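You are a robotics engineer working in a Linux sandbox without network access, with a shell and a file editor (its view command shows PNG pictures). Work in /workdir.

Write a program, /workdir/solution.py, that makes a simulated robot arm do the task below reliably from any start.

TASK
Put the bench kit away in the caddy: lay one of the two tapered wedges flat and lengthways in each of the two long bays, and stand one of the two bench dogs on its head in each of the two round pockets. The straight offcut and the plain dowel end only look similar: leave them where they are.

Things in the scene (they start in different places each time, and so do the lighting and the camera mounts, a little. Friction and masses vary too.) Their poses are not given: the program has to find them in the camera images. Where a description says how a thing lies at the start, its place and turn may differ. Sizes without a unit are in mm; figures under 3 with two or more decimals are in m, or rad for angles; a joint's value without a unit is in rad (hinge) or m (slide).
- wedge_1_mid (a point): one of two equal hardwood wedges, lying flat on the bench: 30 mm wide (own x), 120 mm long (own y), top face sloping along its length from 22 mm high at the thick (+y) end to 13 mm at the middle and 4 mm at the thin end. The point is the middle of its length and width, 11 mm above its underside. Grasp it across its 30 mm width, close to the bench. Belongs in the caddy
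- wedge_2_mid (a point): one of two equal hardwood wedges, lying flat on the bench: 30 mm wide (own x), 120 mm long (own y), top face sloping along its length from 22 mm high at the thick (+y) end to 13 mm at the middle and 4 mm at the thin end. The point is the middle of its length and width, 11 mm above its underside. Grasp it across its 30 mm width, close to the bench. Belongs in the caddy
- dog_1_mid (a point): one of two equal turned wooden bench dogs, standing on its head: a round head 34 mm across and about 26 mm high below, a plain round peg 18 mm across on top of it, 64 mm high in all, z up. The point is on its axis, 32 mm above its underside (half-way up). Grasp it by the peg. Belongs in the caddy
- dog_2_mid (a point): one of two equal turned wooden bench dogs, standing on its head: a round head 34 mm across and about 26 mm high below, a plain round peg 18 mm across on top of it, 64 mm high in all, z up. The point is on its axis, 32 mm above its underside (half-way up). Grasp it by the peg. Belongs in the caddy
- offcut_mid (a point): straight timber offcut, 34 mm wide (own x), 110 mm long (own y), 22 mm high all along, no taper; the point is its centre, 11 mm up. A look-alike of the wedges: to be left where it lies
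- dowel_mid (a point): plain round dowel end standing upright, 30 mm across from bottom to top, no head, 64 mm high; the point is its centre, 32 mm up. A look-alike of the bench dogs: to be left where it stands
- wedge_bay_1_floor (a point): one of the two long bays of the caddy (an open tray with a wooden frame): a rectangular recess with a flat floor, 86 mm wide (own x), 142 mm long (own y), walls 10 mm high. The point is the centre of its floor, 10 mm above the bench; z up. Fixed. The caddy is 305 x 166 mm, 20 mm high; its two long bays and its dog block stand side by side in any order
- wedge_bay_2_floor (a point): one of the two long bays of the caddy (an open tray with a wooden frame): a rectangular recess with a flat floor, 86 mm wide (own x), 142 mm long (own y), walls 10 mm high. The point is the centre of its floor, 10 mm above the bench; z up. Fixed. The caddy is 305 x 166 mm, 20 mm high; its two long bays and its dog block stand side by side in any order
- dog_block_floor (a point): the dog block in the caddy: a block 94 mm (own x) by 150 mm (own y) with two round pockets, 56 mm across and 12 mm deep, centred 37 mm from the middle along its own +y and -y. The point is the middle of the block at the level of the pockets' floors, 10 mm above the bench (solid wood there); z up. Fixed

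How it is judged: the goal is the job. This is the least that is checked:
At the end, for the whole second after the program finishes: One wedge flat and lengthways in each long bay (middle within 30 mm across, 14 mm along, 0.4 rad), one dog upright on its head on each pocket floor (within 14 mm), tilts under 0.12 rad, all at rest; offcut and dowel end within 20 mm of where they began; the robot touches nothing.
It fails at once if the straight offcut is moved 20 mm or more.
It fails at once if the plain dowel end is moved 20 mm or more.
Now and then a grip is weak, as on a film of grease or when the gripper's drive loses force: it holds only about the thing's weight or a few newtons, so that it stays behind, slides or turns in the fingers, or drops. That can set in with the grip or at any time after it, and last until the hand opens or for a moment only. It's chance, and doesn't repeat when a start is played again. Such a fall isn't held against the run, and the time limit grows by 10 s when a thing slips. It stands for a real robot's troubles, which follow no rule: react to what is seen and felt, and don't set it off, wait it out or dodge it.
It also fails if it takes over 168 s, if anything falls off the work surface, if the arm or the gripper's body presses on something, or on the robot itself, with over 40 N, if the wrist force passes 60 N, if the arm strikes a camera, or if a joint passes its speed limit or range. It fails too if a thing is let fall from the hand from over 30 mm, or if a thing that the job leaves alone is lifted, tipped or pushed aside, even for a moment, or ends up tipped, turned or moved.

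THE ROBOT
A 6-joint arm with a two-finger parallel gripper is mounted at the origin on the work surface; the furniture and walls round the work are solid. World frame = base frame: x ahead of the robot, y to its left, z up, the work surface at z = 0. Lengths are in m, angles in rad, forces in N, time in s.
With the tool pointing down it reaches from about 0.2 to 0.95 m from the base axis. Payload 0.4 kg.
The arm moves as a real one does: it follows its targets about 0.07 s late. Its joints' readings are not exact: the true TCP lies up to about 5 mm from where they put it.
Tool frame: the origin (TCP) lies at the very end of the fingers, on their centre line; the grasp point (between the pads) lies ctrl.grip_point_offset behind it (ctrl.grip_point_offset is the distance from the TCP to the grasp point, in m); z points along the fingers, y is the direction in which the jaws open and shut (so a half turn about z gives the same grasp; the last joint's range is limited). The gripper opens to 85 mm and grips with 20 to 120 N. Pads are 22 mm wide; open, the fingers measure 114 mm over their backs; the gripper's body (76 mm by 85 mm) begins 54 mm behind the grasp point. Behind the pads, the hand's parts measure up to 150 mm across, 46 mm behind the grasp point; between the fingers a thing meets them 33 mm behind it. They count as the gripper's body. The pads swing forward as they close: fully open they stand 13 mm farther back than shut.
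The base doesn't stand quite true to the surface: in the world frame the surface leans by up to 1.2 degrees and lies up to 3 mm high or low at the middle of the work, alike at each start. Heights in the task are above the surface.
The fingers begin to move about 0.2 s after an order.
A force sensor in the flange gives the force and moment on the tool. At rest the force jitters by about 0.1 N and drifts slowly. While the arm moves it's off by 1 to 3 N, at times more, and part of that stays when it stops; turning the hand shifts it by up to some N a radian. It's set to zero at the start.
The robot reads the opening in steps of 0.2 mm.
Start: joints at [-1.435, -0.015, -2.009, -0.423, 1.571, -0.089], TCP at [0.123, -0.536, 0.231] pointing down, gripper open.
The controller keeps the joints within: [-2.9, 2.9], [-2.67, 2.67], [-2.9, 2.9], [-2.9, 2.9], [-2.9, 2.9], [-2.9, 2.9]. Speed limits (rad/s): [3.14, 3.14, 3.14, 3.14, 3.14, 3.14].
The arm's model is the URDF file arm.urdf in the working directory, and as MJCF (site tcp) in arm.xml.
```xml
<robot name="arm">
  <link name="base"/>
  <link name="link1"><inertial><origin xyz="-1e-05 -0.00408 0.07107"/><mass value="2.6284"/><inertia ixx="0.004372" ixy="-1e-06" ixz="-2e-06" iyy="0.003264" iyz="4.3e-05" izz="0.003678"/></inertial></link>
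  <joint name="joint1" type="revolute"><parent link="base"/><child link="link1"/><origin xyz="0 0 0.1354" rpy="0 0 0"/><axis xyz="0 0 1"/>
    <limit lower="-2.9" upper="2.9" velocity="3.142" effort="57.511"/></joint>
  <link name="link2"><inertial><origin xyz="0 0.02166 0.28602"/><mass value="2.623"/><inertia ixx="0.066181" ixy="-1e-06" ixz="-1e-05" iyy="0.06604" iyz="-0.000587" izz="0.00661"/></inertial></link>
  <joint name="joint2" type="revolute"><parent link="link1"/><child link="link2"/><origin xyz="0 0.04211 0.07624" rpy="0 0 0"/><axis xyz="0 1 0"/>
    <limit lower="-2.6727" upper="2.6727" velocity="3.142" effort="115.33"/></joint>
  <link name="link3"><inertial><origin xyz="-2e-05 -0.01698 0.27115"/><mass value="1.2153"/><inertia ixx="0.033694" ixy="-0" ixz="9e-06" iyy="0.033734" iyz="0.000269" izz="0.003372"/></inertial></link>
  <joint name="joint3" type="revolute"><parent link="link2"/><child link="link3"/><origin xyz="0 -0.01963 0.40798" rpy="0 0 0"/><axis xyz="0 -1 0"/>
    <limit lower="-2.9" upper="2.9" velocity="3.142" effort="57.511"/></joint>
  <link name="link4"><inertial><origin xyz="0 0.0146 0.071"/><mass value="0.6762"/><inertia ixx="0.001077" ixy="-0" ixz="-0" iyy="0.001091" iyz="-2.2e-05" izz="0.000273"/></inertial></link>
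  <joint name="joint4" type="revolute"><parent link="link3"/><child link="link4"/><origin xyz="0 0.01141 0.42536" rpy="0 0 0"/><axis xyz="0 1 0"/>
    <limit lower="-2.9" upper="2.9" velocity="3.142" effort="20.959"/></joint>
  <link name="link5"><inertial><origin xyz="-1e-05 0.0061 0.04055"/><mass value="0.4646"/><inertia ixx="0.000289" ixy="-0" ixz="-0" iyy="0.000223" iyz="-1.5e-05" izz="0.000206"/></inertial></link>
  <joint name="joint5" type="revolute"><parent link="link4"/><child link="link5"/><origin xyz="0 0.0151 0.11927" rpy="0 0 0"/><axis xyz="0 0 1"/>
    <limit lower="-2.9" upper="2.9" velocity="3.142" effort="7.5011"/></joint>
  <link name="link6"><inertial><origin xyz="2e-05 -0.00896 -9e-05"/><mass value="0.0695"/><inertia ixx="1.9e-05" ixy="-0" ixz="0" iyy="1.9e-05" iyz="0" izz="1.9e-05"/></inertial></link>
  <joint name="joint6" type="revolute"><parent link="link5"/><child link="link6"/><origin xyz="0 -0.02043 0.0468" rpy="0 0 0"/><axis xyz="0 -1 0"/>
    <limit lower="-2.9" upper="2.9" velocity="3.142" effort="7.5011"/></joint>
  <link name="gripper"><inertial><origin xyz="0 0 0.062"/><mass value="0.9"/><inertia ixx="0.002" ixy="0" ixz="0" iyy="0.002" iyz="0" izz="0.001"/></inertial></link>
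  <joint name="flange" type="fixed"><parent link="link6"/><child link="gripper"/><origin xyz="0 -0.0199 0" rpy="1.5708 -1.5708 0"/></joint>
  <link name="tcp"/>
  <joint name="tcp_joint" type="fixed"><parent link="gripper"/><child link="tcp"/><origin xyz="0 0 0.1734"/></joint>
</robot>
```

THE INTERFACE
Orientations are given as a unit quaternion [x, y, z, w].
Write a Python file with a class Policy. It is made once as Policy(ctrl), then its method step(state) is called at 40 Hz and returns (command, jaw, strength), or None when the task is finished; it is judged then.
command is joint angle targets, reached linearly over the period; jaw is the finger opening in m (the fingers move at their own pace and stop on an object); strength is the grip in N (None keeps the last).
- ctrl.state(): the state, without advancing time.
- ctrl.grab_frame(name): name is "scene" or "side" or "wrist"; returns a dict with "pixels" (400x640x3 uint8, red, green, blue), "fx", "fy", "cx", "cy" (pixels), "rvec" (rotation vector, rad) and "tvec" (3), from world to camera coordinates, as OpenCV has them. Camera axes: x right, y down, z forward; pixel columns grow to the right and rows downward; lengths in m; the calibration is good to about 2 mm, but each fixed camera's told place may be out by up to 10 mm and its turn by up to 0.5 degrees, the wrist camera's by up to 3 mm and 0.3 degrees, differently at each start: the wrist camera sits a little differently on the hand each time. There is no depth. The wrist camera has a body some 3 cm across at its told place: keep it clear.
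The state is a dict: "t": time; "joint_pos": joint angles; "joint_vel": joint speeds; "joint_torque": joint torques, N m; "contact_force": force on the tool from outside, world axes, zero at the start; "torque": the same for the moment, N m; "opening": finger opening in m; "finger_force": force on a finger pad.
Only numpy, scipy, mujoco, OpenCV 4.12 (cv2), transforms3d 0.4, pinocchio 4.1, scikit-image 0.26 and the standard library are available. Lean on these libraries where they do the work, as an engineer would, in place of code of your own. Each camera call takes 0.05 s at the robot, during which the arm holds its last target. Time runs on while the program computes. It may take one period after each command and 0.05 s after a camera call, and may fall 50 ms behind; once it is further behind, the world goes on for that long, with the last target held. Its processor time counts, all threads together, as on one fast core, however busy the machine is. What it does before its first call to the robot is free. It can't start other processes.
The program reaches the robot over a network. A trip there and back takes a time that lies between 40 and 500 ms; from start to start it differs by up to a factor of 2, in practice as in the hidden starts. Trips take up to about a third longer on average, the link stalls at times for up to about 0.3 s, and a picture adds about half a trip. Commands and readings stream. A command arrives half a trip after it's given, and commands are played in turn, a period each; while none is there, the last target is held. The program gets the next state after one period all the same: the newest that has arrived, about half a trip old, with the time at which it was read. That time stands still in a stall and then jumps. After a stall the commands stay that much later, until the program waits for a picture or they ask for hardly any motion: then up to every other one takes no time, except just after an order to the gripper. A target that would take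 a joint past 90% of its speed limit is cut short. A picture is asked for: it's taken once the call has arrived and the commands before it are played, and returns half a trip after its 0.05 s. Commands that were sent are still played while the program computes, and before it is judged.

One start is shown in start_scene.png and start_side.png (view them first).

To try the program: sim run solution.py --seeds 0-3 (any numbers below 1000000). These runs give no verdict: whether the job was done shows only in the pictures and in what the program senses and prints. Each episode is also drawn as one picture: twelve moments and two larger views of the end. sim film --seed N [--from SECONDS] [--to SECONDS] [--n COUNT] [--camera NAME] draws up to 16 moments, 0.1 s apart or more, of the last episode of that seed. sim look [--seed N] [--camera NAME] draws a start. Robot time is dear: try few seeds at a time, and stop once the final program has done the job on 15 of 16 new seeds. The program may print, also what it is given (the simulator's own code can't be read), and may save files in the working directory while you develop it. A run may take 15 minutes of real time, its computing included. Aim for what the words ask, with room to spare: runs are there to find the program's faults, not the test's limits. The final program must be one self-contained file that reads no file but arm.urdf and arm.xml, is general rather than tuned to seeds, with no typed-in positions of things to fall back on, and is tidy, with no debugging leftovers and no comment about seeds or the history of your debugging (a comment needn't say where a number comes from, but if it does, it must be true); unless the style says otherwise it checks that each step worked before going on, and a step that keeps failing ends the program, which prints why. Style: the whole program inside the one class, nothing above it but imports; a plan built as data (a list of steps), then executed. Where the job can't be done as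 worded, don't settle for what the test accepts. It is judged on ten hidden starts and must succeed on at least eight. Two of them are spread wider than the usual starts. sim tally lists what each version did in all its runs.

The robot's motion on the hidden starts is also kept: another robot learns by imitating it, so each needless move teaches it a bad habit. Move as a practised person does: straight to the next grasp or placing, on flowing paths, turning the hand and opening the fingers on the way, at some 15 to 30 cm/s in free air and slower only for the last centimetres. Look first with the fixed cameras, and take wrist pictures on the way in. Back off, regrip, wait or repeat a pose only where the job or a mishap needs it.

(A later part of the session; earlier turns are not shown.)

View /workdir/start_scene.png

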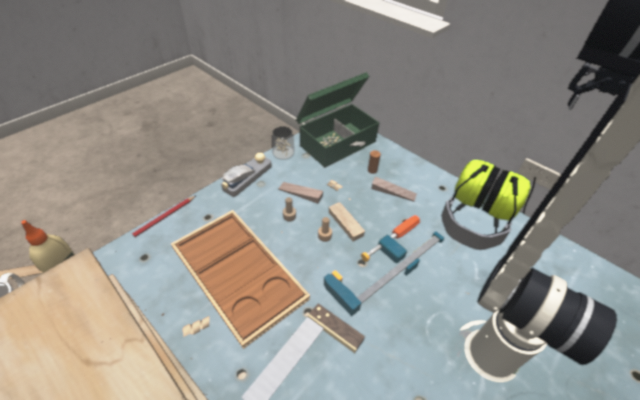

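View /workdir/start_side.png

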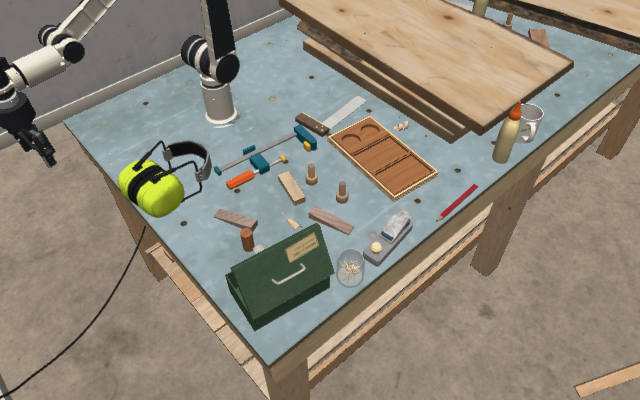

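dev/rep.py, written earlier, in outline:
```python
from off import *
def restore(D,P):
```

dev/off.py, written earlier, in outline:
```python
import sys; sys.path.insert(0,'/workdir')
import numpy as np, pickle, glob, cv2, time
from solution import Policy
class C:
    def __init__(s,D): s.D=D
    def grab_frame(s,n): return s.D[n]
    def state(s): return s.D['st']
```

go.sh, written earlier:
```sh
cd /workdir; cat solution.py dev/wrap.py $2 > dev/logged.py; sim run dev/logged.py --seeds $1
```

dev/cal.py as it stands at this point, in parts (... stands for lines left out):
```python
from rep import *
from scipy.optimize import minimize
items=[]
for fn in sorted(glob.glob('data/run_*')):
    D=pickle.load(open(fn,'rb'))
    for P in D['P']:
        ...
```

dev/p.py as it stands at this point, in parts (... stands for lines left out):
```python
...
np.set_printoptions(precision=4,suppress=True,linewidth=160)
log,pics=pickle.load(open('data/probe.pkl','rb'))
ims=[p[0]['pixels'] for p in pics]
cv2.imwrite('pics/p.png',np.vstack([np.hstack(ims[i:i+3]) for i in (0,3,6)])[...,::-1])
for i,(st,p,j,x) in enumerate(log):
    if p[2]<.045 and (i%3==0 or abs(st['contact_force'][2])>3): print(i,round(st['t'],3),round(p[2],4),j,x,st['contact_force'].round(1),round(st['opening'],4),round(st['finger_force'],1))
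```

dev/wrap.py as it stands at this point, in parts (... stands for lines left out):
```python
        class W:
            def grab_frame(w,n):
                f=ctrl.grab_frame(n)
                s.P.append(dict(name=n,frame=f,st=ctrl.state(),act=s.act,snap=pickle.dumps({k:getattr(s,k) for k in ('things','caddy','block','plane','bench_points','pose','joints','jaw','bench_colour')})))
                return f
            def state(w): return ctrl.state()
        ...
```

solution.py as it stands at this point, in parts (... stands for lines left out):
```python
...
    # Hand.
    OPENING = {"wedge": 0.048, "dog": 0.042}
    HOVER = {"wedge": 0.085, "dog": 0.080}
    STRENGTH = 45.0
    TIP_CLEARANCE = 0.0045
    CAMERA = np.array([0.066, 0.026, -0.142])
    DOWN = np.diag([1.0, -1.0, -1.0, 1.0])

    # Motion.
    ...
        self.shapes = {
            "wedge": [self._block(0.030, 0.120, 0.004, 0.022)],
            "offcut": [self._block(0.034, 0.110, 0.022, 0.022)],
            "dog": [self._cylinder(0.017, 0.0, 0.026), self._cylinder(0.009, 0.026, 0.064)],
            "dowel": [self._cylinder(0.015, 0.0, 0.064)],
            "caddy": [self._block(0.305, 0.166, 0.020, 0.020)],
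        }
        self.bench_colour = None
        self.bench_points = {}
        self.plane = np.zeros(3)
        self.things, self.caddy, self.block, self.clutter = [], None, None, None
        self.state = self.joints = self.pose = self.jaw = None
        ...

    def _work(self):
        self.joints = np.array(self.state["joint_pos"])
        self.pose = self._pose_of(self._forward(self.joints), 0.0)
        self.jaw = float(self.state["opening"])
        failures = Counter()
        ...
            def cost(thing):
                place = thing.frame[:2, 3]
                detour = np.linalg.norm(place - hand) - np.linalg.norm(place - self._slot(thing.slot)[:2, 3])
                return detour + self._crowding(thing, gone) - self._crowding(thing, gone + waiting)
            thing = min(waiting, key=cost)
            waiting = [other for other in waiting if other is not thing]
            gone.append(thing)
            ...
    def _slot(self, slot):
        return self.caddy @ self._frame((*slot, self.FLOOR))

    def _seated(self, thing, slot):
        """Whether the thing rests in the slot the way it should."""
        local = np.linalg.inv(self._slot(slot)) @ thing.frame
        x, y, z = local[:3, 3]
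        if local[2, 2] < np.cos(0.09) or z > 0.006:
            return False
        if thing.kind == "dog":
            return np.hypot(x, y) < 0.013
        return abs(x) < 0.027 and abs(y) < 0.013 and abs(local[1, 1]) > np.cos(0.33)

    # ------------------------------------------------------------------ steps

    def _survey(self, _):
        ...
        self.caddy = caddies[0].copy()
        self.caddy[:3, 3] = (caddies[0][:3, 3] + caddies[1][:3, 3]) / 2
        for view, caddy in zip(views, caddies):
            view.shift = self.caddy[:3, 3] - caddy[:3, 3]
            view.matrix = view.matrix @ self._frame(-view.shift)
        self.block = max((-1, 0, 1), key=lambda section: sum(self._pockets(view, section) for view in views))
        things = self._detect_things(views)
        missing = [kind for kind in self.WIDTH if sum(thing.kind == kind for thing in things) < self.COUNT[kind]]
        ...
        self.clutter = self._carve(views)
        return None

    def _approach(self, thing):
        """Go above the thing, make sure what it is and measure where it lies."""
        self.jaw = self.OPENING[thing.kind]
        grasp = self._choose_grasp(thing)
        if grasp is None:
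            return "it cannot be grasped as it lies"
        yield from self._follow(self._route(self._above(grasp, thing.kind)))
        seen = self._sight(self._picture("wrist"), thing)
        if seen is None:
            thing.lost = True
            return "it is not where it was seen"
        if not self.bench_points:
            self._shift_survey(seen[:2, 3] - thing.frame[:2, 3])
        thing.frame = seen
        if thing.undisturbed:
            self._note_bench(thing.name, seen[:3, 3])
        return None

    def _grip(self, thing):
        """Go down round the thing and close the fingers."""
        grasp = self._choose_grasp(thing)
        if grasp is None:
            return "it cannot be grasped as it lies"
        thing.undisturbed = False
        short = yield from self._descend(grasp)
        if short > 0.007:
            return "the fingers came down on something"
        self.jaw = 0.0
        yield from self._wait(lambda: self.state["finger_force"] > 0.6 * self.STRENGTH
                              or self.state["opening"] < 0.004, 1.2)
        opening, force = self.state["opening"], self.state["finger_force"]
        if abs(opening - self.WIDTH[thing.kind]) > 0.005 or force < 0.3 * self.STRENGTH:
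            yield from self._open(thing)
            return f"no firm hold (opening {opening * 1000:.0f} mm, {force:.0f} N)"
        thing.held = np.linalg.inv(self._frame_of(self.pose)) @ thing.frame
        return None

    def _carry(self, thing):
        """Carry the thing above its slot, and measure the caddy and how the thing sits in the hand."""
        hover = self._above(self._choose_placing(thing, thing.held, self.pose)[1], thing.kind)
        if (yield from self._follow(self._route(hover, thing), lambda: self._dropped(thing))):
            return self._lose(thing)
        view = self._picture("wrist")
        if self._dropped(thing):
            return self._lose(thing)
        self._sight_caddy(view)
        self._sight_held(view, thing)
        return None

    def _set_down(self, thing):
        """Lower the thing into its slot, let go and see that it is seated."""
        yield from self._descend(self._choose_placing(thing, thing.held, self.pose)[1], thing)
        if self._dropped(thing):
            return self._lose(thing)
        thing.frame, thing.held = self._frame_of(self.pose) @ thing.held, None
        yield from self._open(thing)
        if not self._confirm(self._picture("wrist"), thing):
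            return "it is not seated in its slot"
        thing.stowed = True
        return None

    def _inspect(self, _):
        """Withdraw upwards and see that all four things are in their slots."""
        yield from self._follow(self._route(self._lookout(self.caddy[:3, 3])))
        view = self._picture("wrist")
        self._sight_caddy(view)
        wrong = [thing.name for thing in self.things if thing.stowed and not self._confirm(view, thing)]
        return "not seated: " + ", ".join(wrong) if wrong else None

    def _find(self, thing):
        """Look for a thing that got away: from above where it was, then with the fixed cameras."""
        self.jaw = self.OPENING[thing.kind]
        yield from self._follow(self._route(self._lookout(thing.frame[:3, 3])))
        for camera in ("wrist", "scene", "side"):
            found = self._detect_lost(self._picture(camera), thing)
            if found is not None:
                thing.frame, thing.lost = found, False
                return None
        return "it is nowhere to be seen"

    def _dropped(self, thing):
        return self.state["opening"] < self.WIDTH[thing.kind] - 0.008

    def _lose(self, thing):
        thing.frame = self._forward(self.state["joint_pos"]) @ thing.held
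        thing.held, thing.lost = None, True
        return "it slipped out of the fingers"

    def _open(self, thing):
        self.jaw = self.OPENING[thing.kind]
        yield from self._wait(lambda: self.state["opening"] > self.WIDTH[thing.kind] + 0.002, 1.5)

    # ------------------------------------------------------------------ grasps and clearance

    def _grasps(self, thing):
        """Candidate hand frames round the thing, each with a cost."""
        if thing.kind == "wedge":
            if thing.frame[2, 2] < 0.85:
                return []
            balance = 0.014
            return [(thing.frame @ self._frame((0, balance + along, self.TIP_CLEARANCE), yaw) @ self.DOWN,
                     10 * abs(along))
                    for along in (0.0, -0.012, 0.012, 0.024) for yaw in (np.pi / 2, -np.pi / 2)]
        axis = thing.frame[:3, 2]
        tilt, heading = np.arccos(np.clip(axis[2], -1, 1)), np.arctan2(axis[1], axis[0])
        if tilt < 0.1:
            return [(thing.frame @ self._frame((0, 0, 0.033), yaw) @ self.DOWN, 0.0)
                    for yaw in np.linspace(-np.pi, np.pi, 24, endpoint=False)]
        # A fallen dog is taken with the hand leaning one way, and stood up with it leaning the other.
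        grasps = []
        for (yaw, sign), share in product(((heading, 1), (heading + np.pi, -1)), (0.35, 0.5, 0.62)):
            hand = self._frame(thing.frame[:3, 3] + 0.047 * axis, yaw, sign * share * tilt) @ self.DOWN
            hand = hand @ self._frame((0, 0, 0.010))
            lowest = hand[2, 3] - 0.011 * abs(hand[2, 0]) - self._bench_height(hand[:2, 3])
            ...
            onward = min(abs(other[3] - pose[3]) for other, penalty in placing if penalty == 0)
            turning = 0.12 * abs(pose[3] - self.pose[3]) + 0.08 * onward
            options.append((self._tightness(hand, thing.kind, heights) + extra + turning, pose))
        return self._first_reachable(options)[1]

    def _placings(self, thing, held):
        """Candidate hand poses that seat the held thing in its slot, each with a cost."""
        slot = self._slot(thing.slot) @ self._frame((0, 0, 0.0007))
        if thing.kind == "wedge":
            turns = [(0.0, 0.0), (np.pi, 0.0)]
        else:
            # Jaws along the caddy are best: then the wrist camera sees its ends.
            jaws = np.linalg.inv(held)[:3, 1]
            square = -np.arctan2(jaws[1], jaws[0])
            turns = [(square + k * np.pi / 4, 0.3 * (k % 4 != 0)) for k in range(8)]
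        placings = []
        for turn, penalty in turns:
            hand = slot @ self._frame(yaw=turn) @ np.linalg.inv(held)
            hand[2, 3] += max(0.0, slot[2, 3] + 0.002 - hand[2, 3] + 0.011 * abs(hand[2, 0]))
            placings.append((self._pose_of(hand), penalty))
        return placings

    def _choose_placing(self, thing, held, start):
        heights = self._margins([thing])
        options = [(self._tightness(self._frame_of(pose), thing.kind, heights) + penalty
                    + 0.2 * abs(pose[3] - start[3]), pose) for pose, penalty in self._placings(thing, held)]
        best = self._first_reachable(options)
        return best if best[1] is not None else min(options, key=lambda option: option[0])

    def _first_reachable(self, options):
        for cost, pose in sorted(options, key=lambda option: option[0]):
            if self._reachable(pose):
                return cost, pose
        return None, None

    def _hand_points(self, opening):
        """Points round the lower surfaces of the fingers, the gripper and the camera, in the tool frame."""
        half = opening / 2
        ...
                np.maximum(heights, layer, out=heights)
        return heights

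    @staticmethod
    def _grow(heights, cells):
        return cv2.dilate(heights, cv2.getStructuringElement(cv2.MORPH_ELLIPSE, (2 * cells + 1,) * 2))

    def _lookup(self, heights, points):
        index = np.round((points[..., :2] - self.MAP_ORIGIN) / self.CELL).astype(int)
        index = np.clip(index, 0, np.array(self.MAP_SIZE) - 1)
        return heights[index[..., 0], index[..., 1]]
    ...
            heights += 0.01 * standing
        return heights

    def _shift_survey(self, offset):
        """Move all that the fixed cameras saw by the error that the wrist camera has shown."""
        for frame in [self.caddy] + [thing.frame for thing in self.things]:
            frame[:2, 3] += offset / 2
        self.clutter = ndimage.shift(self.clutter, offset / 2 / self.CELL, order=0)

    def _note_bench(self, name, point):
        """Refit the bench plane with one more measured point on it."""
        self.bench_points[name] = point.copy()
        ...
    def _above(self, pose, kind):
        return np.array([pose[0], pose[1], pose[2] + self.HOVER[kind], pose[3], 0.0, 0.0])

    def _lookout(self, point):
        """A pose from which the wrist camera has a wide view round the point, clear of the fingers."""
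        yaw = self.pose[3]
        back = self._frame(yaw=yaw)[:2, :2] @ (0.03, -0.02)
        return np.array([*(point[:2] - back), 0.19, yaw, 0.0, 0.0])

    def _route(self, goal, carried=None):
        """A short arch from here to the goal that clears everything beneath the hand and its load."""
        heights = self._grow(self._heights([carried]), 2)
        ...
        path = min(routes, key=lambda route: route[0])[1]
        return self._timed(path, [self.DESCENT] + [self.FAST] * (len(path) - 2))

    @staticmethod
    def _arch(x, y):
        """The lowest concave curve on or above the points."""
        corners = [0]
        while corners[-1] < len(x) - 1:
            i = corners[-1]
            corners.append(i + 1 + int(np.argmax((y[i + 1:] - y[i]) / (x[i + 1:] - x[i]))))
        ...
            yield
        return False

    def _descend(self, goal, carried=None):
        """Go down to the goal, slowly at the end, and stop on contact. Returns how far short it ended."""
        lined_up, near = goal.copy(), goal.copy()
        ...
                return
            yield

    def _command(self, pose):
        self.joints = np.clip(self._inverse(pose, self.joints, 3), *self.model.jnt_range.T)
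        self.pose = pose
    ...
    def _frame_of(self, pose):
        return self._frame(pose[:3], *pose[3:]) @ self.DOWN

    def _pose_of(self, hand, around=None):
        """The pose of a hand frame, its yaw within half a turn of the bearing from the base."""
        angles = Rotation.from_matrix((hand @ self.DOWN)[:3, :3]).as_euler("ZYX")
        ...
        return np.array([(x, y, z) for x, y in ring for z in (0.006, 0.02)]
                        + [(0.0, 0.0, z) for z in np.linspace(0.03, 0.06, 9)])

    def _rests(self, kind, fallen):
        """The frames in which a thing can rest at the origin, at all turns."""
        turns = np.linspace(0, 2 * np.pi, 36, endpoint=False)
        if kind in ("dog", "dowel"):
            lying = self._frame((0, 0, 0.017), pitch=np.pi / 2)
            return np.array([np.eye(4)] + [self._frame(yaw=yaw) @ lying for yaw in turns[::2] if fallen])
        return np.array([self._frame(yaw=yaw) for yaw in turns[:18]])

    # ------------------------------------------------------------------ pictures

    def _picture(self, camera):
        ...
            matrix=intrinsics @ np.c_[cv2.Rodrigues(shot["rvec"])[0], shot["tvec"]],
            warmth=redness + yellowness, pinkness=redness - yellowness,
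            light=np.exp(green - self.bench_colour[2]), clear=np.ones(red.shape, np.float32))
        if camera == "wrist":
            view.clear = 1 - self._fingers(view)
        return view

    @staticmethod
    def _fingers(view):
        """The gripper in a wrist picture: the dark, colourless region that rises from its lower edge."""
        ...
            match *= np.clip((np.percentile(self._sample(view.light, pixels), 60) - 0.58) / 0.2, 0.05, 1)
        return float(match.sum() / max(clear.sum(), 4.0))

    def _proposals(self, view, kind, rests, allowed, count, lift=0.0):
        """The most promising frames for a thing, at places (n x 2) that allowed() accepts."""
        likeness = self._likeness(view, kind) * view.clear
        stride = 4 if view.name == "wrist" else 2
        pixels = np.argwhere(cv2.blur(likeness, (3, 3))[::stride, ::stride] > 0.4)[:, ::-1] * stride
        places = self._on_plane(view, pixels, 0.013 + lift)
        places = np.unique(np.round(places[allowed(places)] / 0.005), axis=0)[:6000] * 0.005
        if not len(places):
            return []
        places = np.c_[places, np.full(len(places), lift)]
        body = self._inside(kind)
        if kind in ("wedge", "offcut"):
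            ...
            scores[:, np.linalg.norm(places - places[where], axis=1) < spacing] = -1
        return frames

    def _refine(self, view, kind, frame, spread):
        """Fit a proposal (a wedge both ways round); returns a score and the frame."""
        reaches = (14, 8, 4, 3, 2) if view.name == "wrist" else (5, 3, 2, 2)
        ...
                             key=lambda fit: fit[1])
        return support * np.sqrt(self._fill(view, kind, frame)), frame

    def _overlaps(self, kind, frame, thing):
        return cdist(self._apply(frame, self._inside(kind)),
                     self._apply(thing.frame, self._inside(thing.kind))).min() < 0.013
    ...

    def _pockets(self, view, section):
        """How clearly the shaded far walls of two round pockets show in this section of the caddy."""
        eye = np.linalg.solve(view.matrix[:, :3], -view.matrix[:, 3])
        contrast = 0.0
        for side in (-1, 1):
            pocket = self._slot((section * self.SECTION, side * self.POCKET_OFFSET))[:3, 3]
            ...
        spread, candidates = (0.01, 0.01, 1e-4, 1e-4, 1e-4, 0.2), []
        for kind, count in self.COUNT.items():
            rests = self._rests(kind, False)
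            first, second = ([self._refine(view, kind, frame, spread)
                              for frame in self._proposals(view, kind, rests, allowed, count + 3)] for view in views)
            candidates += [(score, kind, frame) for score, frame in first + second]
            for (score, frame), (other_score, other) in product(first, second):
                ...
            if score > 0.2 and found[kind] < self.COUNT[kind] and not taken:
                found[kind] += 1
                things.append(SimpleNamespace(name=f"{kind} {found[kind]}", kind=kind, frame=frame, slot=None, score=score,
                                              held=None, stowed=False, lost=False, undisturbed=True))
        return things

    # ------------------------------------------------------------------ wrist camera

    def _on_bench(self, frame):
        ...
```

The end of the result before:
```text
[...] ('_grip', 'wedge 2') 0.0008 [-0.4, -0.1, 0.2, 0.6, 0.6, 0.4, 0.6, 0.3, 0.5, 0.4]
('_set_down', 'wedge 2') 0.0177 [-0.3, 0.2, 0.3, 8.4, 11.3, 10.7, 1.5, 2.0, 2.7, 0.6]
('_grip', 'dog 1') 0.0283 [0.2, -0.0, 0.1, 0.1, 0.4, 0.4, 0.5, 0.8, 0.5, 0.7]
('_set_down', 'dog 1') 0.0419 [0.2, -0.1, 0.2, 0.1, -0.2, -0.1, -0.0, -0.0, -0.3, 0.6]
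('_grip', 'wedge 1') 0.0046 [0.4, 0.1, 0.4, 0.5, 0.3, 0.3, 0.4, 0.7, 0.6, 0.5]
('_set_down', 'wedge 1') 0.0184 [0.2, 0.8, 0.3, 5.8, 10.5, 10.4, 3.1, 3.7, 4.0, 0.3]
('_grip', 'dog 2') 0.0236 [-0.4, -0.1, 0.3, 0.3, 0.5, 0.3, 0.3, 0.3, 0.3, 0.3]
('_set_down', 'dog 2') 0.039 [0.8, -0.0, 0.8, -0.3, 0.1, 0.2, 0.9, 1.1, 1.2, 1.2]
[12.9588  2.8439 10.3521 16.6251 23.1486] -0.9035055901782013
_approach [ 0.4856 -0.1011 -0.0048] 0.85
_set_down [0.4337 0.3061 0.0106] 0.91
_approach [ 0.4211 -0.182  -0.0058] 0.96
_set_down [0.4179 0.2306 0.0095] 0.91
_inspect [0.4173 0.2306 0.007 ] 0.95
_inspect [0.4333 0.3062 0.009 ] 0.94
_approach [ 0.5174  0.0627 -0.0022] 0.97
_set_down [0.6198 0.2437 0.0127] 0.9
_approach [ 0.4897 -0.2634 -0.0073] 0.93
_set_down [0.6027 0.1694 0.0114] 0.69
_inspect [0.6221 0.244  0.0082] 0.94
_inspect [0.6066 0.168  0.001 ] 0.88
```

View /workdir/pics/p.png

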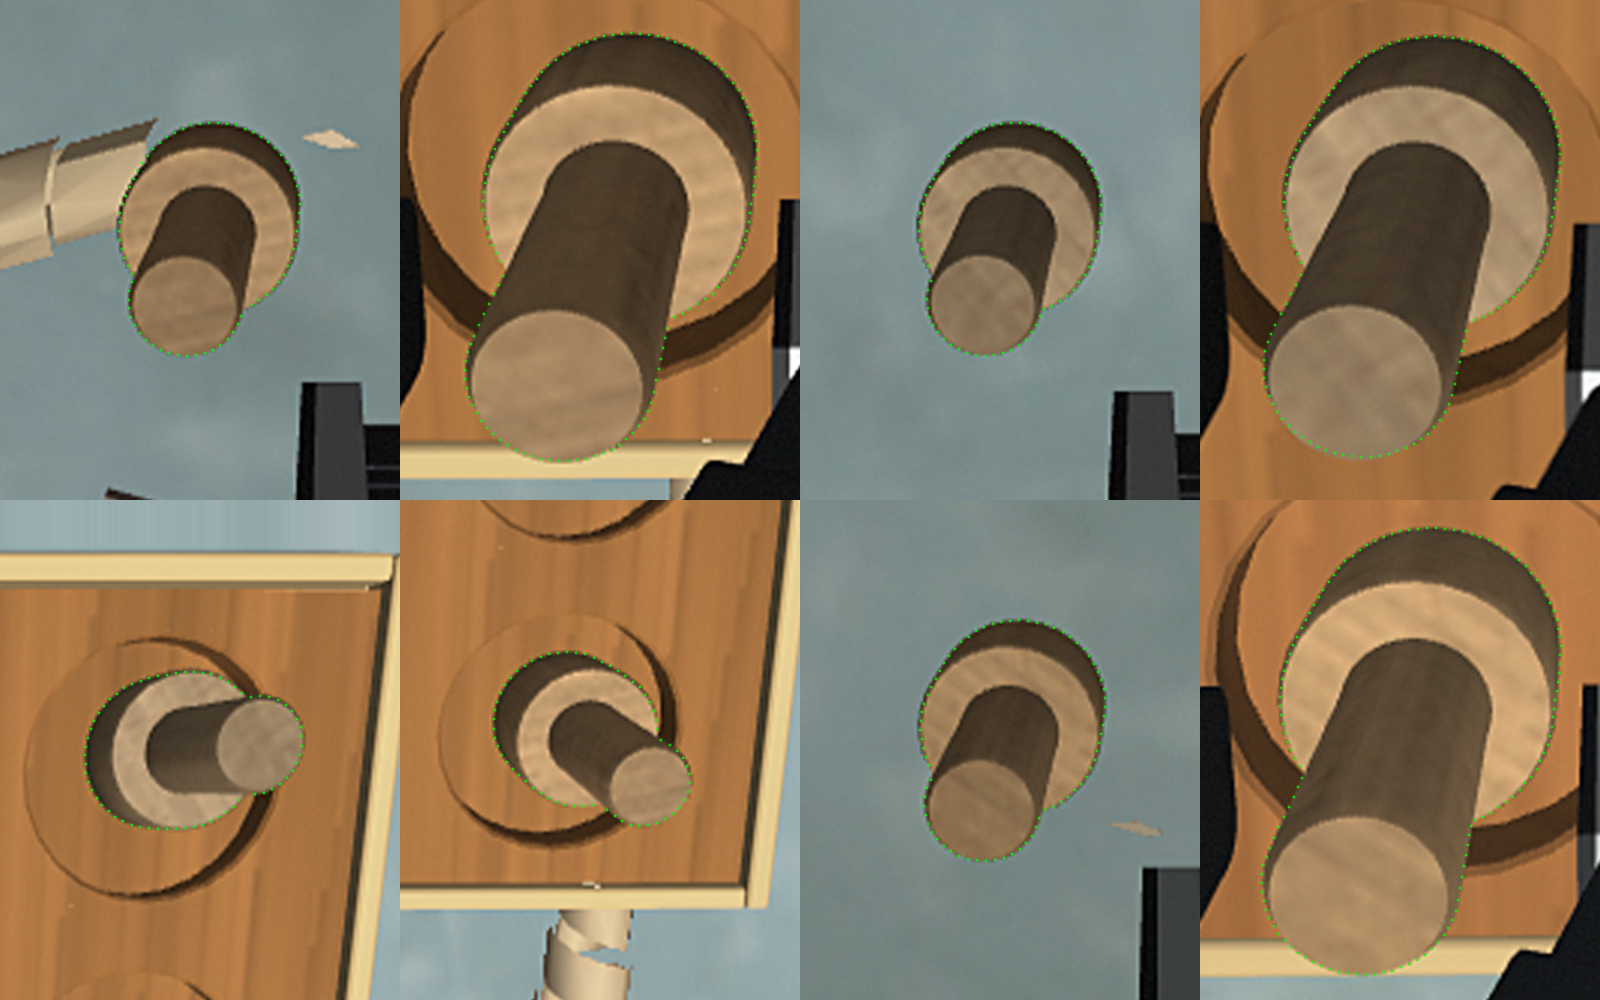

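```bash
cd /workdir; cat > dev/cal2.py <<'E'
from rep import *
for fn in sorted(glob.glob('data/run_*'))[1:]:
    D=pickle.load(open(fn,'rb'))
    for P in D['P']:
        if P['name']=='wrist' and P['act'][0] in('_approach','_carry','_set_down'):
            p,v,t=restore(D,P)
            f=P['frame'];Rm=cv2.Rodrigues(f['rvec'])[0];Cc=-Rm.T@f['tvec'];hand=p._forward(P['st']['joint_pos'])
            cam=p._apply(np.linalg.inv(hand),Cc)
            if t.kind!='wedge': continue
            a=P['act'][0]
            g=p._sight(v,t) if a=='_approach' else hand@t.held if a=='_carry' else t.frame
            g,s=p._fit(v,'wedge',g,(.01,.01,.01,.02,.02,.02),(8,4,3,2))
            print(a,t.name,'cam',cam*1000,'cmd-read',(p.pose[:3]-hand[:3,3])*1000,'z',g[2,3].round(4),'inhand',(np.linalg.inv(hand)@g)[:3,3]*1000,g[:2,2])
E
python3 dev/cal2.py | sed 's/\([0-9]\.[0-9]\)[0-9]* /\1 /g' >/dev/null; python3 dev/cal2.py
```

```text
_approach wedge 2 cam [  65.7223   26.1496 -142.0687] cmd-read [-0.4711 -0.412  -0.4022] z -0.0042 inhand [12.4526 16.1801 94.1401] [-0.0014 -0.0011]
_carry wedge 2 cam [  66.2991   26.4387 -141.6249] cmd-read [1.2151 0.3748 0.5609] z 0.0937 inhand [14.9034  2.5103  5.9323] [0.001  0.0012]
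_set_down wedge 2 cam [  65.9245   25.9244 -141.9511] cmd-read [0.396  0.0692 0.7673] z 0.0123 inhand [13.8435  0.6396  3.2517] [ 0.0021 -0.0156]
_approach wedge 1 cam [  65.2578   26.4273 -141.552 ] cmd-read [1.4373 0.7679 0.7627] z -0.0011 inhand [22.9467  1.3829 89.8197] [-0.0132 -0.0109]
_carry wedge 1 cam [  66.6137   26.2936 -141.4251] cmd-read [1.3444 1.2685 1.2134] z 0.094 inhand [26.6893  2.4456  5.3361] [ 0.004  -0.0066]
_set_down wedge 1 cam [  65.8639   25.8527 -142.1287] cmd-read [-0.1796 -0.0916 -0.0753] z 0.0123 inhand [24.9329  0.5186  2.9798] [-0.0082 -0.0187]
_approach wedge 2 cam [  65.7443   26.1533 -141.7934] cmd-read [-0.6701  0.0014 -0.7421] z -0.0035 inhand [14.0865 -2.9279 93.7681] [-0.0188 -0.0037]
_carry wedge 2 cam [  66.5169   26.3398 -141.5371] cmd-read [1.1971 0.4118 0.7306] z 0.093 inhand [14.6126  2.7406  6.4514] [0.     0.0039]
_set_down wedge 2 cam [  65.9558   25.9553 -141.5846] cmd-read [0.1973 0.3291 0.6095] z 0.0115 inhand [13.5736  1.0015  5.5657] [-0.0027 -0.0044]
_approach wedge 1 cam [  66.1022   25.7152 -141.7107] cmd-read [-0.0576  1.0332  0.0257] z 0.0002 inhand [ 9.1491 -0.8106 89.2626] [-0.0113  0.0014]
_carry wedge 1 cam [  66.3723   26.4946 -141.5262] cmd-read [0.9915 0.5906 0.7274] z 0.0918 inhand [14.6604  2.8084  6.4213] [-0.0006  0.0059]
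_set_down wedge 1 cam [  65.9115   25.9059 -141.7437] cmd-read [0.4279 0.1275 1.1223] z 0.0122 inhand [13.5534  1.0185  5.0786] [ 0.0076 -0.0019]
```

```bash
cd /workdir; python3 - <<'E'
s=open('solution.py').read()
def R(a,b):
    global s
    assert s.count(a)==1,(s.count(a),a)
    s=s.replace(a,b)
def between(a,b,new):
    global s
    i=s.index(a); j=s.index(b,i) if b else len(s)
    s=s[:i]+new+s[j:]
R('''"dog": [self._cylinder(0.017, 0.0, 0.026), self._cylinder(0.009, 0.026, 0.064)],''','''"dog": [np.vstack([self._cylinder(0.014, 0.0, 0.0), self._cylinder(0.0168, 0.003, 0.0232)]),
                    self._cylinder(0.009, 0.0232, 0.064)],''')
R("self._block(0.305, 0.166, 0.020, 0.020)","self._block(0.305, 0.166, 0.0185, 0.0185)")
R("STRENGTH = 45.0","STRENGTH = 25.0")
R('''    WIDTH = {''','''    LOOK_ALIKE = {"wedge": "offcut", "dog": "dowel"}
    WIDTH = {''')
R("CAMERA = np.array([0.066, 0.026, -0.142])","CAMERA = np.array([0.0659, 0.026, -0.142])")
R("        self.bench_points = {}\n","        self.bench_points, self.camera_shifts, self.false_leads = {}, {}, []\n")
R('''            view.shift = self.caddy[:3, 3] - caddy[:3, 3]
            view.matrix = view.matrix @ self._frame(-view.shift)
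''','''            self.camera_shifts[view.name] = caddy[:3, 3] - self.caddy[:3, 3]
            view.matrix = view.matrix @ self._frame(self.camera_shifts[view.name])
''')
R('''        if camera == "wrist":
            view.clear = 1 - self._fingers(view)
''','''        if camera == "wrist":
            view.clear = 1 - self._fingers(view)
        elif self.things:
            view.matrix = view.matrix @ self._frame(self.camera_shifts[camera])
''')
R('''                return detour + self._crowding(thing, gone) - self._crowding(thing, gone + waiting)
''','''                hindrance = self._crowding(thing, gone) - self._crowding(thing, gone + waiting)
                return detour + hindrance - 2.0 * thing.disturbed
''')
between("    def _seated(","    # ------------------------------------------------------------------ steps",'''    def _seated(self, thing, slot):
        """Whether the thing rests in the slot the way it should."""
        local = np.linalg.inv(self._slot(slot)) @ thing.frame
        if local[2, 2] < np.cos(0.1) or local[2, 3] > 0.007:
            return False
        if thing.kind == "dog":
            return np.hypot(*local[:2, 3]) < 0.012
        corners = self._apply(local, self.shapes["wedge"][0])
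        return bool(np.all(np.abs(corners[:, :2]) < (0.043, 0.072)) and abs(local[1, 1]) > np.cos(0.3))

''')
between("    def _approach(","    # ------------------------------------------------------------------ grasps",'''    def _approach(self, thing):
        """Go above the thing, make sure what it is and measure where it and its neighbours lie."""
        self.jaw = self.OPENING[thing.kind]
        grasp = self._choose_grasp(thing)
        if grasp is None:
            return "it cannot be grasped as it lies"
        yield from self._follow(self._route(self._above(grasp, thing.kind)))
        view = self._picture("wrist")
        seen = self._locate(view, thing, 0.04)
        if seen is None:
            self.false_leads.append(thing.frame[:2, 3].copy())
            thing.lost = True
            return "it is not where it was seen"
        thing.frame = seen
        if thing.kind == "wedge" and not thing.disturbed:
            self._note_bench(thing.name, seen[:3, 3])
        self._sight_neighbours(view, thing)
        return None

    def _grip(self, thing):
        """Go down round the thing and close the fingers, a second time if the hold feels weak."""
        grasp = self._choose_grasp(thing)
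        if grasp is None:
            return "it cannot be grasped as it lies"
        thing.disturbed = True
        if (yield from self._descend(grasp, thing, 0.0)) > 0.007:
            self.jaw = self.OPENING[thing.kind]
            return "the fingers came down on something"
        for _ in range(2):
            self.jaw = 0.0
            yield from self._wait(lambda: self._firm() and self.state["opening"] < self.OPENING[thing.kind] - 0.004
                                  or self._empty(thing), 1.0)
            opening = self.state["opening"]
            right_width = abs(opening + 0.001 - self.WIDTH[thing.kind]) < 0.004
            if right_width and self._firm():
                thing.held = np.linalg.inv(self._frame_of(self.pose)) @ thing.frame
                return None
            yield from self._open(thing, opening)
            if not right_width:
                return f"the fingers closed to {opening * 1000:.0f} mm"
        return "the hold stays weak"

    def _carry(self, thing):
        """Carry the thing above its slot, and measure the caddy and how the thing sits in the hand."""
        hover = self._above(self._choose_placing(thing), thing.kind)
        if not (yield from self._follow(self._route(hover, thing), lambda: self._dropped(thing))):
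            view = self._picture("wrist")
            if not self._dropped(thing):
                self._sight_caddy(view)
                self._sight_held(view, thing)
                return None
        return self._lose(thing)

    def _set_down(self, thing):
        """Lower the thing into its slot, let go and see that it is seated."""
        yield from self._descend(self._choose_placing(thing), thing, self.OPENING[thing.kind])
        if self._empty(thing):
            return self._lose(thing)
        thing.frame, thing.held = self._frame_of(self.pose) @ thing.held, None
        if not (yield from self._open(thing, self.WIDTH[thing.kind])):
            return "the fingers do not open"
        return None if self._confirm(self._picture("wrist"), thing) else "it is not seated in its slot"

    def _inspect(self, _):
        """Withdraw upwards and see that all four things are in their slots."""
        yield from self._follow(self._route(self._lookout(self.caddy[:3, 3], 0.2, self.pose[3])))
        view = self._picture("wrist")
        self._sight_caddy(view)
        wrong = [thing.name for thing in self.things if thing.stowed and not self._confirm(view, thing)]
        return "not seated: " + ", ".join(wrong) if wrong else None

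    def _find(self, thing):
        """Look for a thing that got away, from above where it was and with the fixed cameras.

        Each new search looks from higher up and from another side, so the hand hides other places.
        """
        self.jaw = self.OPENING[thing.kind]
        place, yaw = thing.frame[:3, 3], self.pose[3]
        if thing.searches:
            yaw = np.arctan2(place[1], place[0]) + (-1) ** thing.searches * 1.3
        yield from self._follow(self._route(self._lookout(place, min(0.17 + 0.06 * thing.searches, 0.3), yaw)))
        thing.searches += 1
        thing.disturbed = True
        for camera in ("wrist", "scene", "side"):
            found = self._locate(self._picture(camera), thing, 0.8)
            if found is not None:
                thing.frame, thing.lost, thing.searches = found, False, 0
                return None
        return "it is nowhere to be seen"

    def _firm(self):
        return self.state["finger_force"] > 0.6 * self.STRENGTH

    def _empty(self, thing):
        return self.state["opening"] < self.WIDTH[thing.kind] - 0.007

    def _dropped(self, thing):
        """Whether the carried thing is gone; until then, keep track of where it is."""
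        if not self._empty(thing):
            thing.frame = self._forward(self.state["joint_pos"]) @ thing.held
        return self._empty(thing)

    @staticmethod
    def _lose(thing):
        thing.held, thing.lost = None, True
        return "it slipped out of the fingers"

    def _open(self, thing, shut):
        self.jaw = self.OPENING[thing.kind]
        return (yield from self._wait(lambda: self.state["opening"] > min(shut + 0.002, self.jaw - 0.002), 1.5))

''')
between("    def _placings(","    def _hand_points(",'''    def _placings(self, thing, held):
        """Candidate hand poses that seat the held thing in its slot, each with a cost."""
        slot, grip = self._slot(thing.slot), np.linalg.inv(held)
        if thing.kind == "wedge":
            turns = [(0.0, 0.0), (np.pi, 0.0)]
        else:
            # Jaws along the caddy are best: then the wrist camera sees its ends.
            square = -np.arctan2(grip[1, 1], grip[0, 1])
            turns = [(square + k * np.pi / 4, 0.5 * (k % 4 != 0)) for k in range(8)]
        tips = np.array([(-0.011, 0.0, 0.0), (0.011, 0.0, 0.0)])
        placings = []
        for turn, penalty in turns:
            pose = self._pose_of(slot @ self._frame(yaw=turn) @ grip)
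            pose[4:] = np.clip(pose[4:], -self.MOST_LEAN, self.MOST_LEAN)
            hand = np.linalg.inv(slot) @ self._frame_of(pose)
            lowest = min(self._apply(hand @ held, np.vstack(self.shapes[thing.kind]))[:, 2].min() - 0.0005,
                         self._apply(hand, tips)[:, 2].min() - 0.002)
            pose[:3] -= slot[:3, :3] @ (*(hand @ held)[:2, 3], lowest)
            placings.append((pose, penalty))
        return placings

    def _choose_placing(self, thing):
        heights = self._margins([thing])
        options = [(self._tightness(self._frame_of(pose), thing.kind, heights) + penalty
                    + 0.2 * abs(pose[3] - self.pose[3]) + 10.0 * (not self._reachable(pose)), pose)
                   for pose, penalty in self._placings(thing, thing.held)]
        return min(options, key=lambda option: option[0])[1]

''')
R("        return self._first_reachable(options)[1]\n","        ranked = sorted(options, key=lambda option: option[0])\n        return next((pose for _, pose in ranked if self._reachable(pose)), None)\n")
R("    TIP_CLEARANCE = 0.0045\n","    TIP_CLEARANCE = 0.0045\n    MOST_LEAN = 1.05\n")
between("    def _shift_survey(","    def _note_bench(","")
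between("    def _lookout(","    def _route(",'''    def _lookout(self, point, height, yaw):
        """A pose from which the wrist camera has a wide view round the point, clear of the fingers."""
        place = point[:2] - self._frame(yaw=yaw)[:2, :2] @ (0.025, -0.02)
        place *= np.clip(np.linalg.norm(place), 0.3, 0.78) / np.linalg.norm(place)
        bearing = np.arctan2(place[1], place[0])
        return np.array([*place, height, np.clip(yaw, bearing - 2.6, bearing + 2.6), 0.0, 0.0])

''')
between("    def _descend(","    def _command(",'''    def _descend(self, goal, thing, jaw):
        """Go down to the goal, slowly at the end, and stop on contact. Returns how far short it ended.

        The fingers get their order just before arrival, as they take a moment to start.
        """
        carried = thing if thing.held is not None else None

        def dropped():
            return carried is not None and self._dropped(carried)

        if abs(goal[3] - self.pose[3]) > 0.5:
            if (yield from self._follow(self._route(self._above(goal, thing.kind), carried), dropped)):
                return 0.0
        lined_up, near = goal.copy(), goal.copy()
        lined_up[2] += 0.6 * max(self.pose[2] - goal[2], 0.02)
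        near[2] += 0.008
        path = self._timed(np.array([self.pose, lined_up, near, goal]), [self.DESCENT, self.DESCENT, self.SLOW])
        forces = []
        for i, pose in enumerate(path):
            if dropped():
                yield from self._follow(path[max(i - 1, 0):], lambda: True)
                return 0.0
            forces.append(self.state["contact_force"][2])
            if forces[-1] - np.median(forces) > self.CONTACT:
                touch = self._forward(self.state["joint_pos"])[2, 3]
                eased = self.pose.copy()
                eased[2] = touch + (0.0 if carried else 0.002)
                yield from self._follow(np.linspace(self.pose, eased, 5)[1:])
                return touch - goal[2]
            if i >= len(path) - 5:
                self.jaw = jaw
            self._command(pose)
            yield
        return 0.0

    def _wait(self, done, limit):
        for _ in range(round(limit / self.PERIOD)):
            yield
            if done():
                return True
        return False

''')
R("self._pose_of(self._forward(self.joints), 0.0)","self._pose_of(self._forward(self.joints))")
R("def _pose_of(self, hand, around=None):","def _pose_of(self, hand):")
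between("    def _rests(","    # ------------------------------------------------------------------ pictures",'''    def _rests(self, kind, fallen):
        """The frames in which a thing can rest at the origin, at all turns."""
        turns = [self._frame(yaw=yaw) for yaw in np.linspace(0, 2 * np.pi, 36, endpoint=False)]
        if kind in ("wedge", "offcut"):
            return turns[:18]
        lying = self._frame((0, 0, 0.017), pitch=np.pi / 2)
        return [np.eye(4)] + [turn @ lying for turn in turns if fallen]

''')
R("def _proposals(self, view, kind, rests, allowed, count, lift=0.0):","def _proposals(self, view, kind, rests, allowed, count):")
R("0.013 + lift)","0.013)")
R("np.full(len(places), lift)","np.zeros(len(places))")
between("    def _refine(","    def _overlaps(",'''    def _refine(self, view, kind, starts, spread, axes=np.eye(3)):
        """The best fit from several starts: a score for its outline and colour, and its frame."""
        reaches = (14, 8, 4, 3, 2) if view.name == "wrist" else (5, 3, 2, 2)
        fits = [self._fit(view, kind, start, spread, reaches, axes) for start in starts]
        return max(((support * np.sqrt(self._fill(view, kind, frame)), frame) for frame, support in fits),
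                   key=lambda fit: fit[0])

    def _both_ways(self, kind, frame):
        """A wedge's outline hardly tells its ends apart until it is fitted."""
        return [frame, frame @ self._frame(yaw=np.pi)] if kind == "wedge" else [frame]

''')
R("self._refine(view, kind, frame, spread)\n","self._refine(view, kind, self._both_ways(kind, frame), spread)\n")
R("held=None, stowed=False, lost=False, undisturbed=True))","held=None, stowed=False, lost=False, disturbed=False, searches=0))")
between("    # ------------------------------------------------------------------ wrist camera",None,'''    # ------------------------------------------------------------------ closer looks

    def _on_bench(self, frame, lift=0.0):
        """A frame given relative to a level bench, moved onto the bench as measured."""
        lean = self._frame(pitch=-self.plane[1], roll=self.plane[2])
        result = frame.copy()
        result[:3, :3] = lean[:3, :3] @ frame[:3, :3]
        result[2, 3] += self._bench_height(frame[:2, 3]) + lift
        return result

    def _support_height(self, point):
        """The height above the bench of the caddy's surface at this point; zero beside the caddy."""
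        x, y, _ = self._apply(np.linalg.inv(self.caddy), point)
        if abs(x) > 0.1525 or abs(y) > 0.083:
            return 0.0
        in_bay = any(abs(x - a) < 0.043 and abs(y - b) < 0.071 for a, b in self._slots("wedge"))
        in_pocket = any(np.hypot(x - a, y - b) < self.POCKET_RADIUS for a, b in self._slots("dog"))
        return self.FLOOR if in_bay or in_pocket else self.RIM

    def _resting_spread(self, view, kind):
        """How far a resting thing may be from where it is expected; only a long one shows its distance well."""
        depth = 0.004 if view.name == "wrist" and kind in ("wedge", "offcut") else 0.0015
        return (0.01, 0.01, depth, 0.006, 0.006, 0.2)

    def _locate(self, view, thing, radius):
        """The thing's frame, searched for within a radius of where it was, or None."""
        kind, others = thing.kind, [other for other in self.things if other is not thing and not other.lost]
        taken = np.vstack([self._apply(other.frame, self._inside(other.kind))[:, :2] for other in others])

        def allowed(places):
            reach = np.hypot(places[:, 0], places[:, 1])
            return ((np.linalg.norm(places - thing.frame[:2, 3], axis=1) < radius) & (reach > 0.2) & (reach < 0.85)
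                    & (cdist(places, taken).min(axis=1) > 0.012))

        best, best_score = None, 0.4
        for proposal in self._proposals(view, kind, self._rests(kind, thing.disturbed), allowed, 2 + 2 * thing.lost):
            lift = self._support_height(self._apply(proposal, np.array([0.0, 0.0, 0.013])))
            start = self._on_bench(proposal, lift)
            score, frame = self._refine(view, kind, self._both_ways(kind, start), self._resting_spread(view, kind))
            if thing.disturbed and score < 0.85:
                askew = self._refine(view, kind, self._askew(kind, frame), (0.01, 0.01, 0.005, 0.1, 0.1, 0.2))
                score, frame = max((score, frame), (askew[0] - 0.06, askew[1]), key=lambda fit: fit[0])
            if frame[2, 2] > 0.9 and score > best_score:
                rival = self.LOOK_ALIKE[kind]
                score *= score > self._refine(view, rival, [frame], self._resting_spread(view, rival))[0]
            if view.name != "wrist":
                score *= 0.5 ** sum(np.linalg.norm(frame[:2, 3] - lead) < 0.04 for lead in self.false_leads)
            if score > best_score and not any(self._overlaps(kind, frame, other) for other in others):
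                best, best_score = frame, score
        return best

    def _askew(self, kind, frame):
        """Other ways in which a dropped thing may lie, near a frame that does not quite fit."""
        if kind == "wedge":
            leans = [self._frame((0, 0, 0.06 * abs(tilt)), roll=tilt) for tilt in (-0.15, 0.0, 0.15)]
            leans += [self._frame((-side * 0.0065, 0, 0.015), pitch=side * np.pi / 2) for side in (-1, 1)]
            leans += [self._frame((0, 0, 0.013), pitch=np.pi, roll=-0.149)]
            return [way @ lean for way in self._both_ways(kind, frame) for lean in leans]
        if frame[2, 2] < 0.7:
            level = np.cross((0.0, 0.0, 1.0), frame[:3, 2])
            turns = [(level / np.linalg.norm(level)) * tilt for tilt in (-0.4, -0.2, 0.0, 0.2)]
        else:
            turns = [0.35 * np.array([np.cos(a), np.sin(a), 0.0]) for a in np.arange(6) * np.pi / 3]
        return [self._turned(frame, turn, self._apply(frame, np.array([0.0, 0.0, 0.02]))) for turn in turns]

    @staticmethod
    def _turned(frame, turn, pivot):
        """The frame turned by a rotation vector about a point."""
        motion = np.eye(4)
        motion[:3, :3] = Rotation.from_rotvec(turn).as_matrix()
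        motion[:3, 3] = pivot - motion[:3, :3] @ pivot
        return motion @ frame

    def _sight_neighbours(self, view, thing):
        for other in self.things:
            if not other.disturbed and 0 < np.linalg.norm(other.frame[:2, 3] - thing.frame[:2, 3]) < 0.13:
                score, frame = self._refine(view, other.kind, [other.frame], self._resting_spread(view, other.kind))
                if score > 0.6:
                    other.frame = frame

    def _sight_caddy(self, view):
        """Refine the caddy's frame, from starts farther afield as long as the fit is poor."""
        first = "caddy" not in self.bench_points
        spread = (0.01, 0.01, 0.004, 0.004, 0.004, 0.03) if first else (0.003, 0.003, 0.0015, 0.003, 0.003, 0.01)
        start = self._on_bench(self._frame((*self.caddy[:2, 3], 0.0), np.arctan2(self.caddy[1, 0], self.caddy[0, 0])))
        start[2, 3] = start[2, 3] if first else self.caddy[2, 3]
        best, best_support = None, 0.35
        for dx, dy in product((0.0, -0.012, 0.012) if first else (0.0,), repeat=2):
            frame, support = self._fit(view, "caddy", start @ self._frame((dx, dy, 0.0)), spread,
                                       (30, 18, 8, 4, 3) if first else (12, 6, 3, 3))
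            if support > best_support:
                best, best_support = frame, support
            if best_support > 0.75:
                break
        if best is not None:
            self.caddy = best
            self._note_bench("caddy", best[:3, 3])

    def _sight_held(self, view, thing):
        """Measure the thing in the hand; it may have slid along the pads or turned between them."""
        hand = self._forward(self.state["joint_pos"])
        hand[:3, 3] += self._eye(view) - self._apply(hand, self.CAMERA)
        score, frame = self._refine(view, thing.kind, [hand @ thing.held],
                                    (0.003, 0.002, 0.002, 0.003, 0.006, 0.01), hand[:3, :3])
        if score < 0.75:
            pads = np.array([0.0, 0.0, -0.005 if thing.kind == "wedge" else -0.015])
            starts = [hand @ self._frame((0, 0, slide)) @ self._turned(thing.held, (0.0, turn, 0.0), pads)
                      for slide in ((0.0, 0.005) if thing.kind == "wedge" else (0.0, 0.01, 0.02))
                      for turn in (-1.0, -0.7, -0.4, -0.2, 0.0, 0.2, 0.4, 0.7, 1.0)]
            slipped = self._refine(view, thing.kind, starts, (0.005, 0.002, 0.004, 0.005, 0.15, 0.01), hand[:3, :3])
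            score, frame = max((score, frame), (slipped[0] - 0.08, slipped[1]), key=lambda fit: fit[0])
        if score > 0.4:
            thing.held = np.linalg.inv(hand) @ frame

    def _confirm(self, view, thing):
        """Whether the thing is seen seated in its slot; notes where it is, or that it is lost."""
        local = np.linalg.inv(self._slot(thing.slot)) @ thing.frame
        level = self._frame((*local[:2, 3], 0.0), np.arctan2(-local[0, 1], local[1, 1]))
        score, frame = self._refine(view, thing.kind, [self._slot(thing.slot) @ level],
                                    (0.005, 0.005, 0.002, 0.01, 0.01, 0.1))
        if score < 0.55:
            frame = self._locate(view, thing, 0.08)
        thing.lost = frame is None
        thing.frame = thing.frame if thing.lost else frame
        thing.stowed = not thing.lost and self._seated(thing, thing.slot)
        return thing.stowed
''')
R("        eye = np.linalg.solve(view.matrix[:, :3], -view.matrix[:, 3])\n","        eye = self._eye(view)\n")
R('''    @staticmethod
    def _project(''','''    @staticmethod
    def _eye(view):
        return np.linalg.solve(view.matrix[:, :3], -view.matrix[:, 3])

    @staticmethod
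    def _project(''')
open('solution.py','w').write(s)
E
sed -i "s/'bench_points','pose'/'bench_points','camera_shifts','false_leads','pose'/" dev/wrap.py
cat > dev/rep.py <<'E'
from off import *
def restore(D,P):
    p=Policy(C({P['name']:P['frame'],'st':P['st']}))
    for k,v in pickle.loads(P['snap']).items(): setattr(p,k,v)
    p.clutter=D['clutter'];p.state=P['st'];v=p._picture(P['name'])
    t=next((t for t in p.things if P['act'] and t.name==P['act'][1]),None)
    return p,v,t
def go(files,sel=lambda P:True):
  ims=[]
  for fn in files:
    D=pickle.load(open(fn,'rb'));print(fn,'cpu',[(l[3][0],round(l[4],2)) for l in D['L'] if l[4]>.09])
    for P in D['P']:
        if P['act'][0]=='_survey' or not sel(P): continue
        p,v,t=restore(D,P);it=[];log=[];fl=[]
        ref=p._refine;fit=p._fit
        p._refine=lambda *a:(log.append(ref(*a)),log[-1])[1]
        p._fit=lambda *a:(fl.append(fit(*a)),fl[-1])[1]
        a=P['act'][0];sc=lambda:[round(float(l[0]),2) for l in log]
        hand=p._forward(P['st']['joint_pos']);o='%5.1f %s %s'%(P['st']['t'],a,t.name if t else '')
        if a in('_approach','_find'):
            g=p._locate(v,t,.04 if a=='_approach' else .8);o+=' %s %s'%(P['name'],sc())
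            if g is not None: it.append((t.kind,g));o+=' at %s d %s n %s'%(g[:3,3],g[:2,3]-t.frame[:2,3],g[:3,2].round(2))
        if a in('_carry','_inspect'):
            c=p.caddy[:3,3].copy();p._sight_caddy(v);it.append(('caddy',p.caddy));o+=' caddy %s %s'%(p.caddy[:3,3]-c,[round(f[1],2) for f in fl])
        if a=='_carry':
            h=t.held;p._sight_held(v,t);it.append((t.kind,hand@t.held));o+=' held %s %s %s'%(t.held[:3,3]-h[:3,3],cv2.Rodrigues(t.held[:3,:3]@h[:3,:3].T)[0].ravel().round(2),sc())
        if a in('_set_down','_inspect'):
            for x in ([t] if t else [x for x in p.things if x.stowed]):
                log.clear();ok=p._confirm(v,x);it.append((x.kind,x.frame));l=np.linalg.inv(p._slot(x.slot))@x.frame
                o+=' | %s %s %s'%(ok,(l[:3,3]*1000).round(0),sc())
        print(o)
        im=cv2.resize(draw(p,v,it,1),(480,300),interpolation=cv2.INTER_AREA);cv2.putText(im,fn[-8:-4]+o[:24],(4,14),0,.5,(255,255,0));ims.append(im)
  while len(ims)%4: ims.append(ims[0]*0)
  cv2.imwrite('pics/p.png',np.vstack([np.hstack(ims[i:i+4]) for i in range(0,len(ims),4)])[...,::-1])
if __name__=='__main__': go(sys.argv[1:])
E
mkdir -p old; mv data/run_* old/
cat > dev/drop.py <<'E'

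_Logged = Policy
class Policy(_Logged):
    """Development only: lets go of things in mid-carry to exercise the recovery."""
    def step(s, st):
        r=_Logged.step(s,st)
        if not hasattr(s,'rng'): s.rng=np.random.default_rng(os.getpid()); s.done=set(); s.when=None; s.until=-1
        if r is None: return r
        if s.act[0]=='_carry' and s.act[1] not in s.done:
            if s.when is None: s.when=st['t']+s.rng.uniform(.4,1.7)
            if st['t']>s.when: s.done.add(s.act[1]); s.when=None; s.until=st['t']+.1; print('DROP',s.act[1],round(st['t'],1))
        else: s.when=None
        if st['t']<s.until: return r[0],.045,r[2]
        return r
E
bash dev/go.sh 3-5 dev/drop.py
```

```text
seed 3: stopped at 75.88 s: the force at the wrist passed 60 N (75.88 s, 3.15 s of it while the program computed)
  peaks (forces smoothed over 0.04 s; joint_speed as a share of its limit): {'wrist_N': 71.81, 'joint_speed': 0.65}
  printed:
    DROP wedge 1 6.3
    t=7.2 carry (wedge 1) failed: it slipped out of the fingers
    DROP dog 1 18.8
    t=19.6 carry (dog 1) failed: it slipped out of the fingers
    t=23.0 approach (dog 1) failed: it is not where it was seen
    t=31.7 set_down (dog 1) failed: it is not seated in its slot
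    DROP wedge 2 37.9
    t=38.7 carry (wedge 2) failed: it slipped out of the fingers
    DROP dog 2 52.2
    t=52.9 carry (dog 2) failed: it slipped out of the fingers
    t=57.4 grip (dog 2) failed: the fingers closed to 22 mm
    t=61.4 grip (dog 2) failed: the fingers closed to 25 mm
    t=65.3 grip (dog 2) failed: the fingers closed to 23 mm
    t=67.0 approach (dog 2) failed: it is not where it was seen
    t=69.5 approach (dog 2) failed: it is not where it was seen
    t=72.5 approach (dog 2) failed: it is not where it was seen
seed 4: ran (30.57 s, 3.7 s of it while the program computed)
  peaks (forces smoothed over 0.04 s; joint_speed as a share of its limit): {'wrist_N': 2.62, 'joint_speed': 0.52}
  printed:
    DROP wedge 1 5.8
    t=6.8 carry (wedge 1) failed: it slipped out of the fingers
    t=9.6 approach (wedge 1) failed: it is not where it was seen
    t=11.8 approach (wedge 1) failed: it is not where it was seen
    t=14.1 approach (wedge 1) failed: it is not where it was seen
    t=16.2 approach (wedge 1) failed: it is not where it was seen
    t=17.9 find (wedge 1) failed: it is nowhere to be seen
    t=19.7 find (wedge 1) failed: it is nowhere to be seen
    t=22.8 find (wedge 1) failed: it is nowhere to be seen
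    t=25.9 find (wedge 1) failed: it is nowhere to be seen
    t=29.0 Giving up: find (wedge 1) keeps failing: it is nowhere to be seen
    /workdir/data/run_1799220293_1656.pkl
seed 5: ran (50.49 s, 2.2 s of it while the program computed)
  peaks (forces smoothed over 0.04 s; joint_speed as a share of its limit): {'wrist_N': 58.32, 'joint_speed': 0.75}
  printed:
    DROP wedge 2 5.4
    t=6.2 carry (wedge 2) failed: it slipped out of the fingers
    t=18.2 carry (dog 2) failed: it slipped out of the fingers
    DROP dog 2 22.2
    t=23.0 carry (dog 2) failed: it slipped out of the fingers
    t=27.3 grip (dog 2) failed: the fingers came down on something
    t=30.2 grip (dog 2) failed: the fingers came down on something
    t=33.1 grip (dog 2) failed: the fingers came down on something
    t=36.1 grip (dog 2) failed: the fingers came down on something
    t=38.1 approach (dog 2) failed: it is not where it was seen
    t=39.6 find (dog 2) failed: it is nowhere to be seen
    t=42.9 approach (dog 2) failed: it is not where it was seen
    t=45.0 approach (dog 2) failed: it is not where it was seen
    t=47.0 approach (dog 2) failed: it is not where it was seen
    t=49.1 Giving up: approach (dog 2) keeps failing: it is not where it was seen
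    /workdir/data/run_1799220336_1657.pkl
seed 3 drawn, picture: /workdir/pics/film_21_3.png
seed 4 drawn, picture: /workdir/pics/film_21_4.png
seed 5 drawn, picture: /workdir/pics/film_21_5.png
3 run
```

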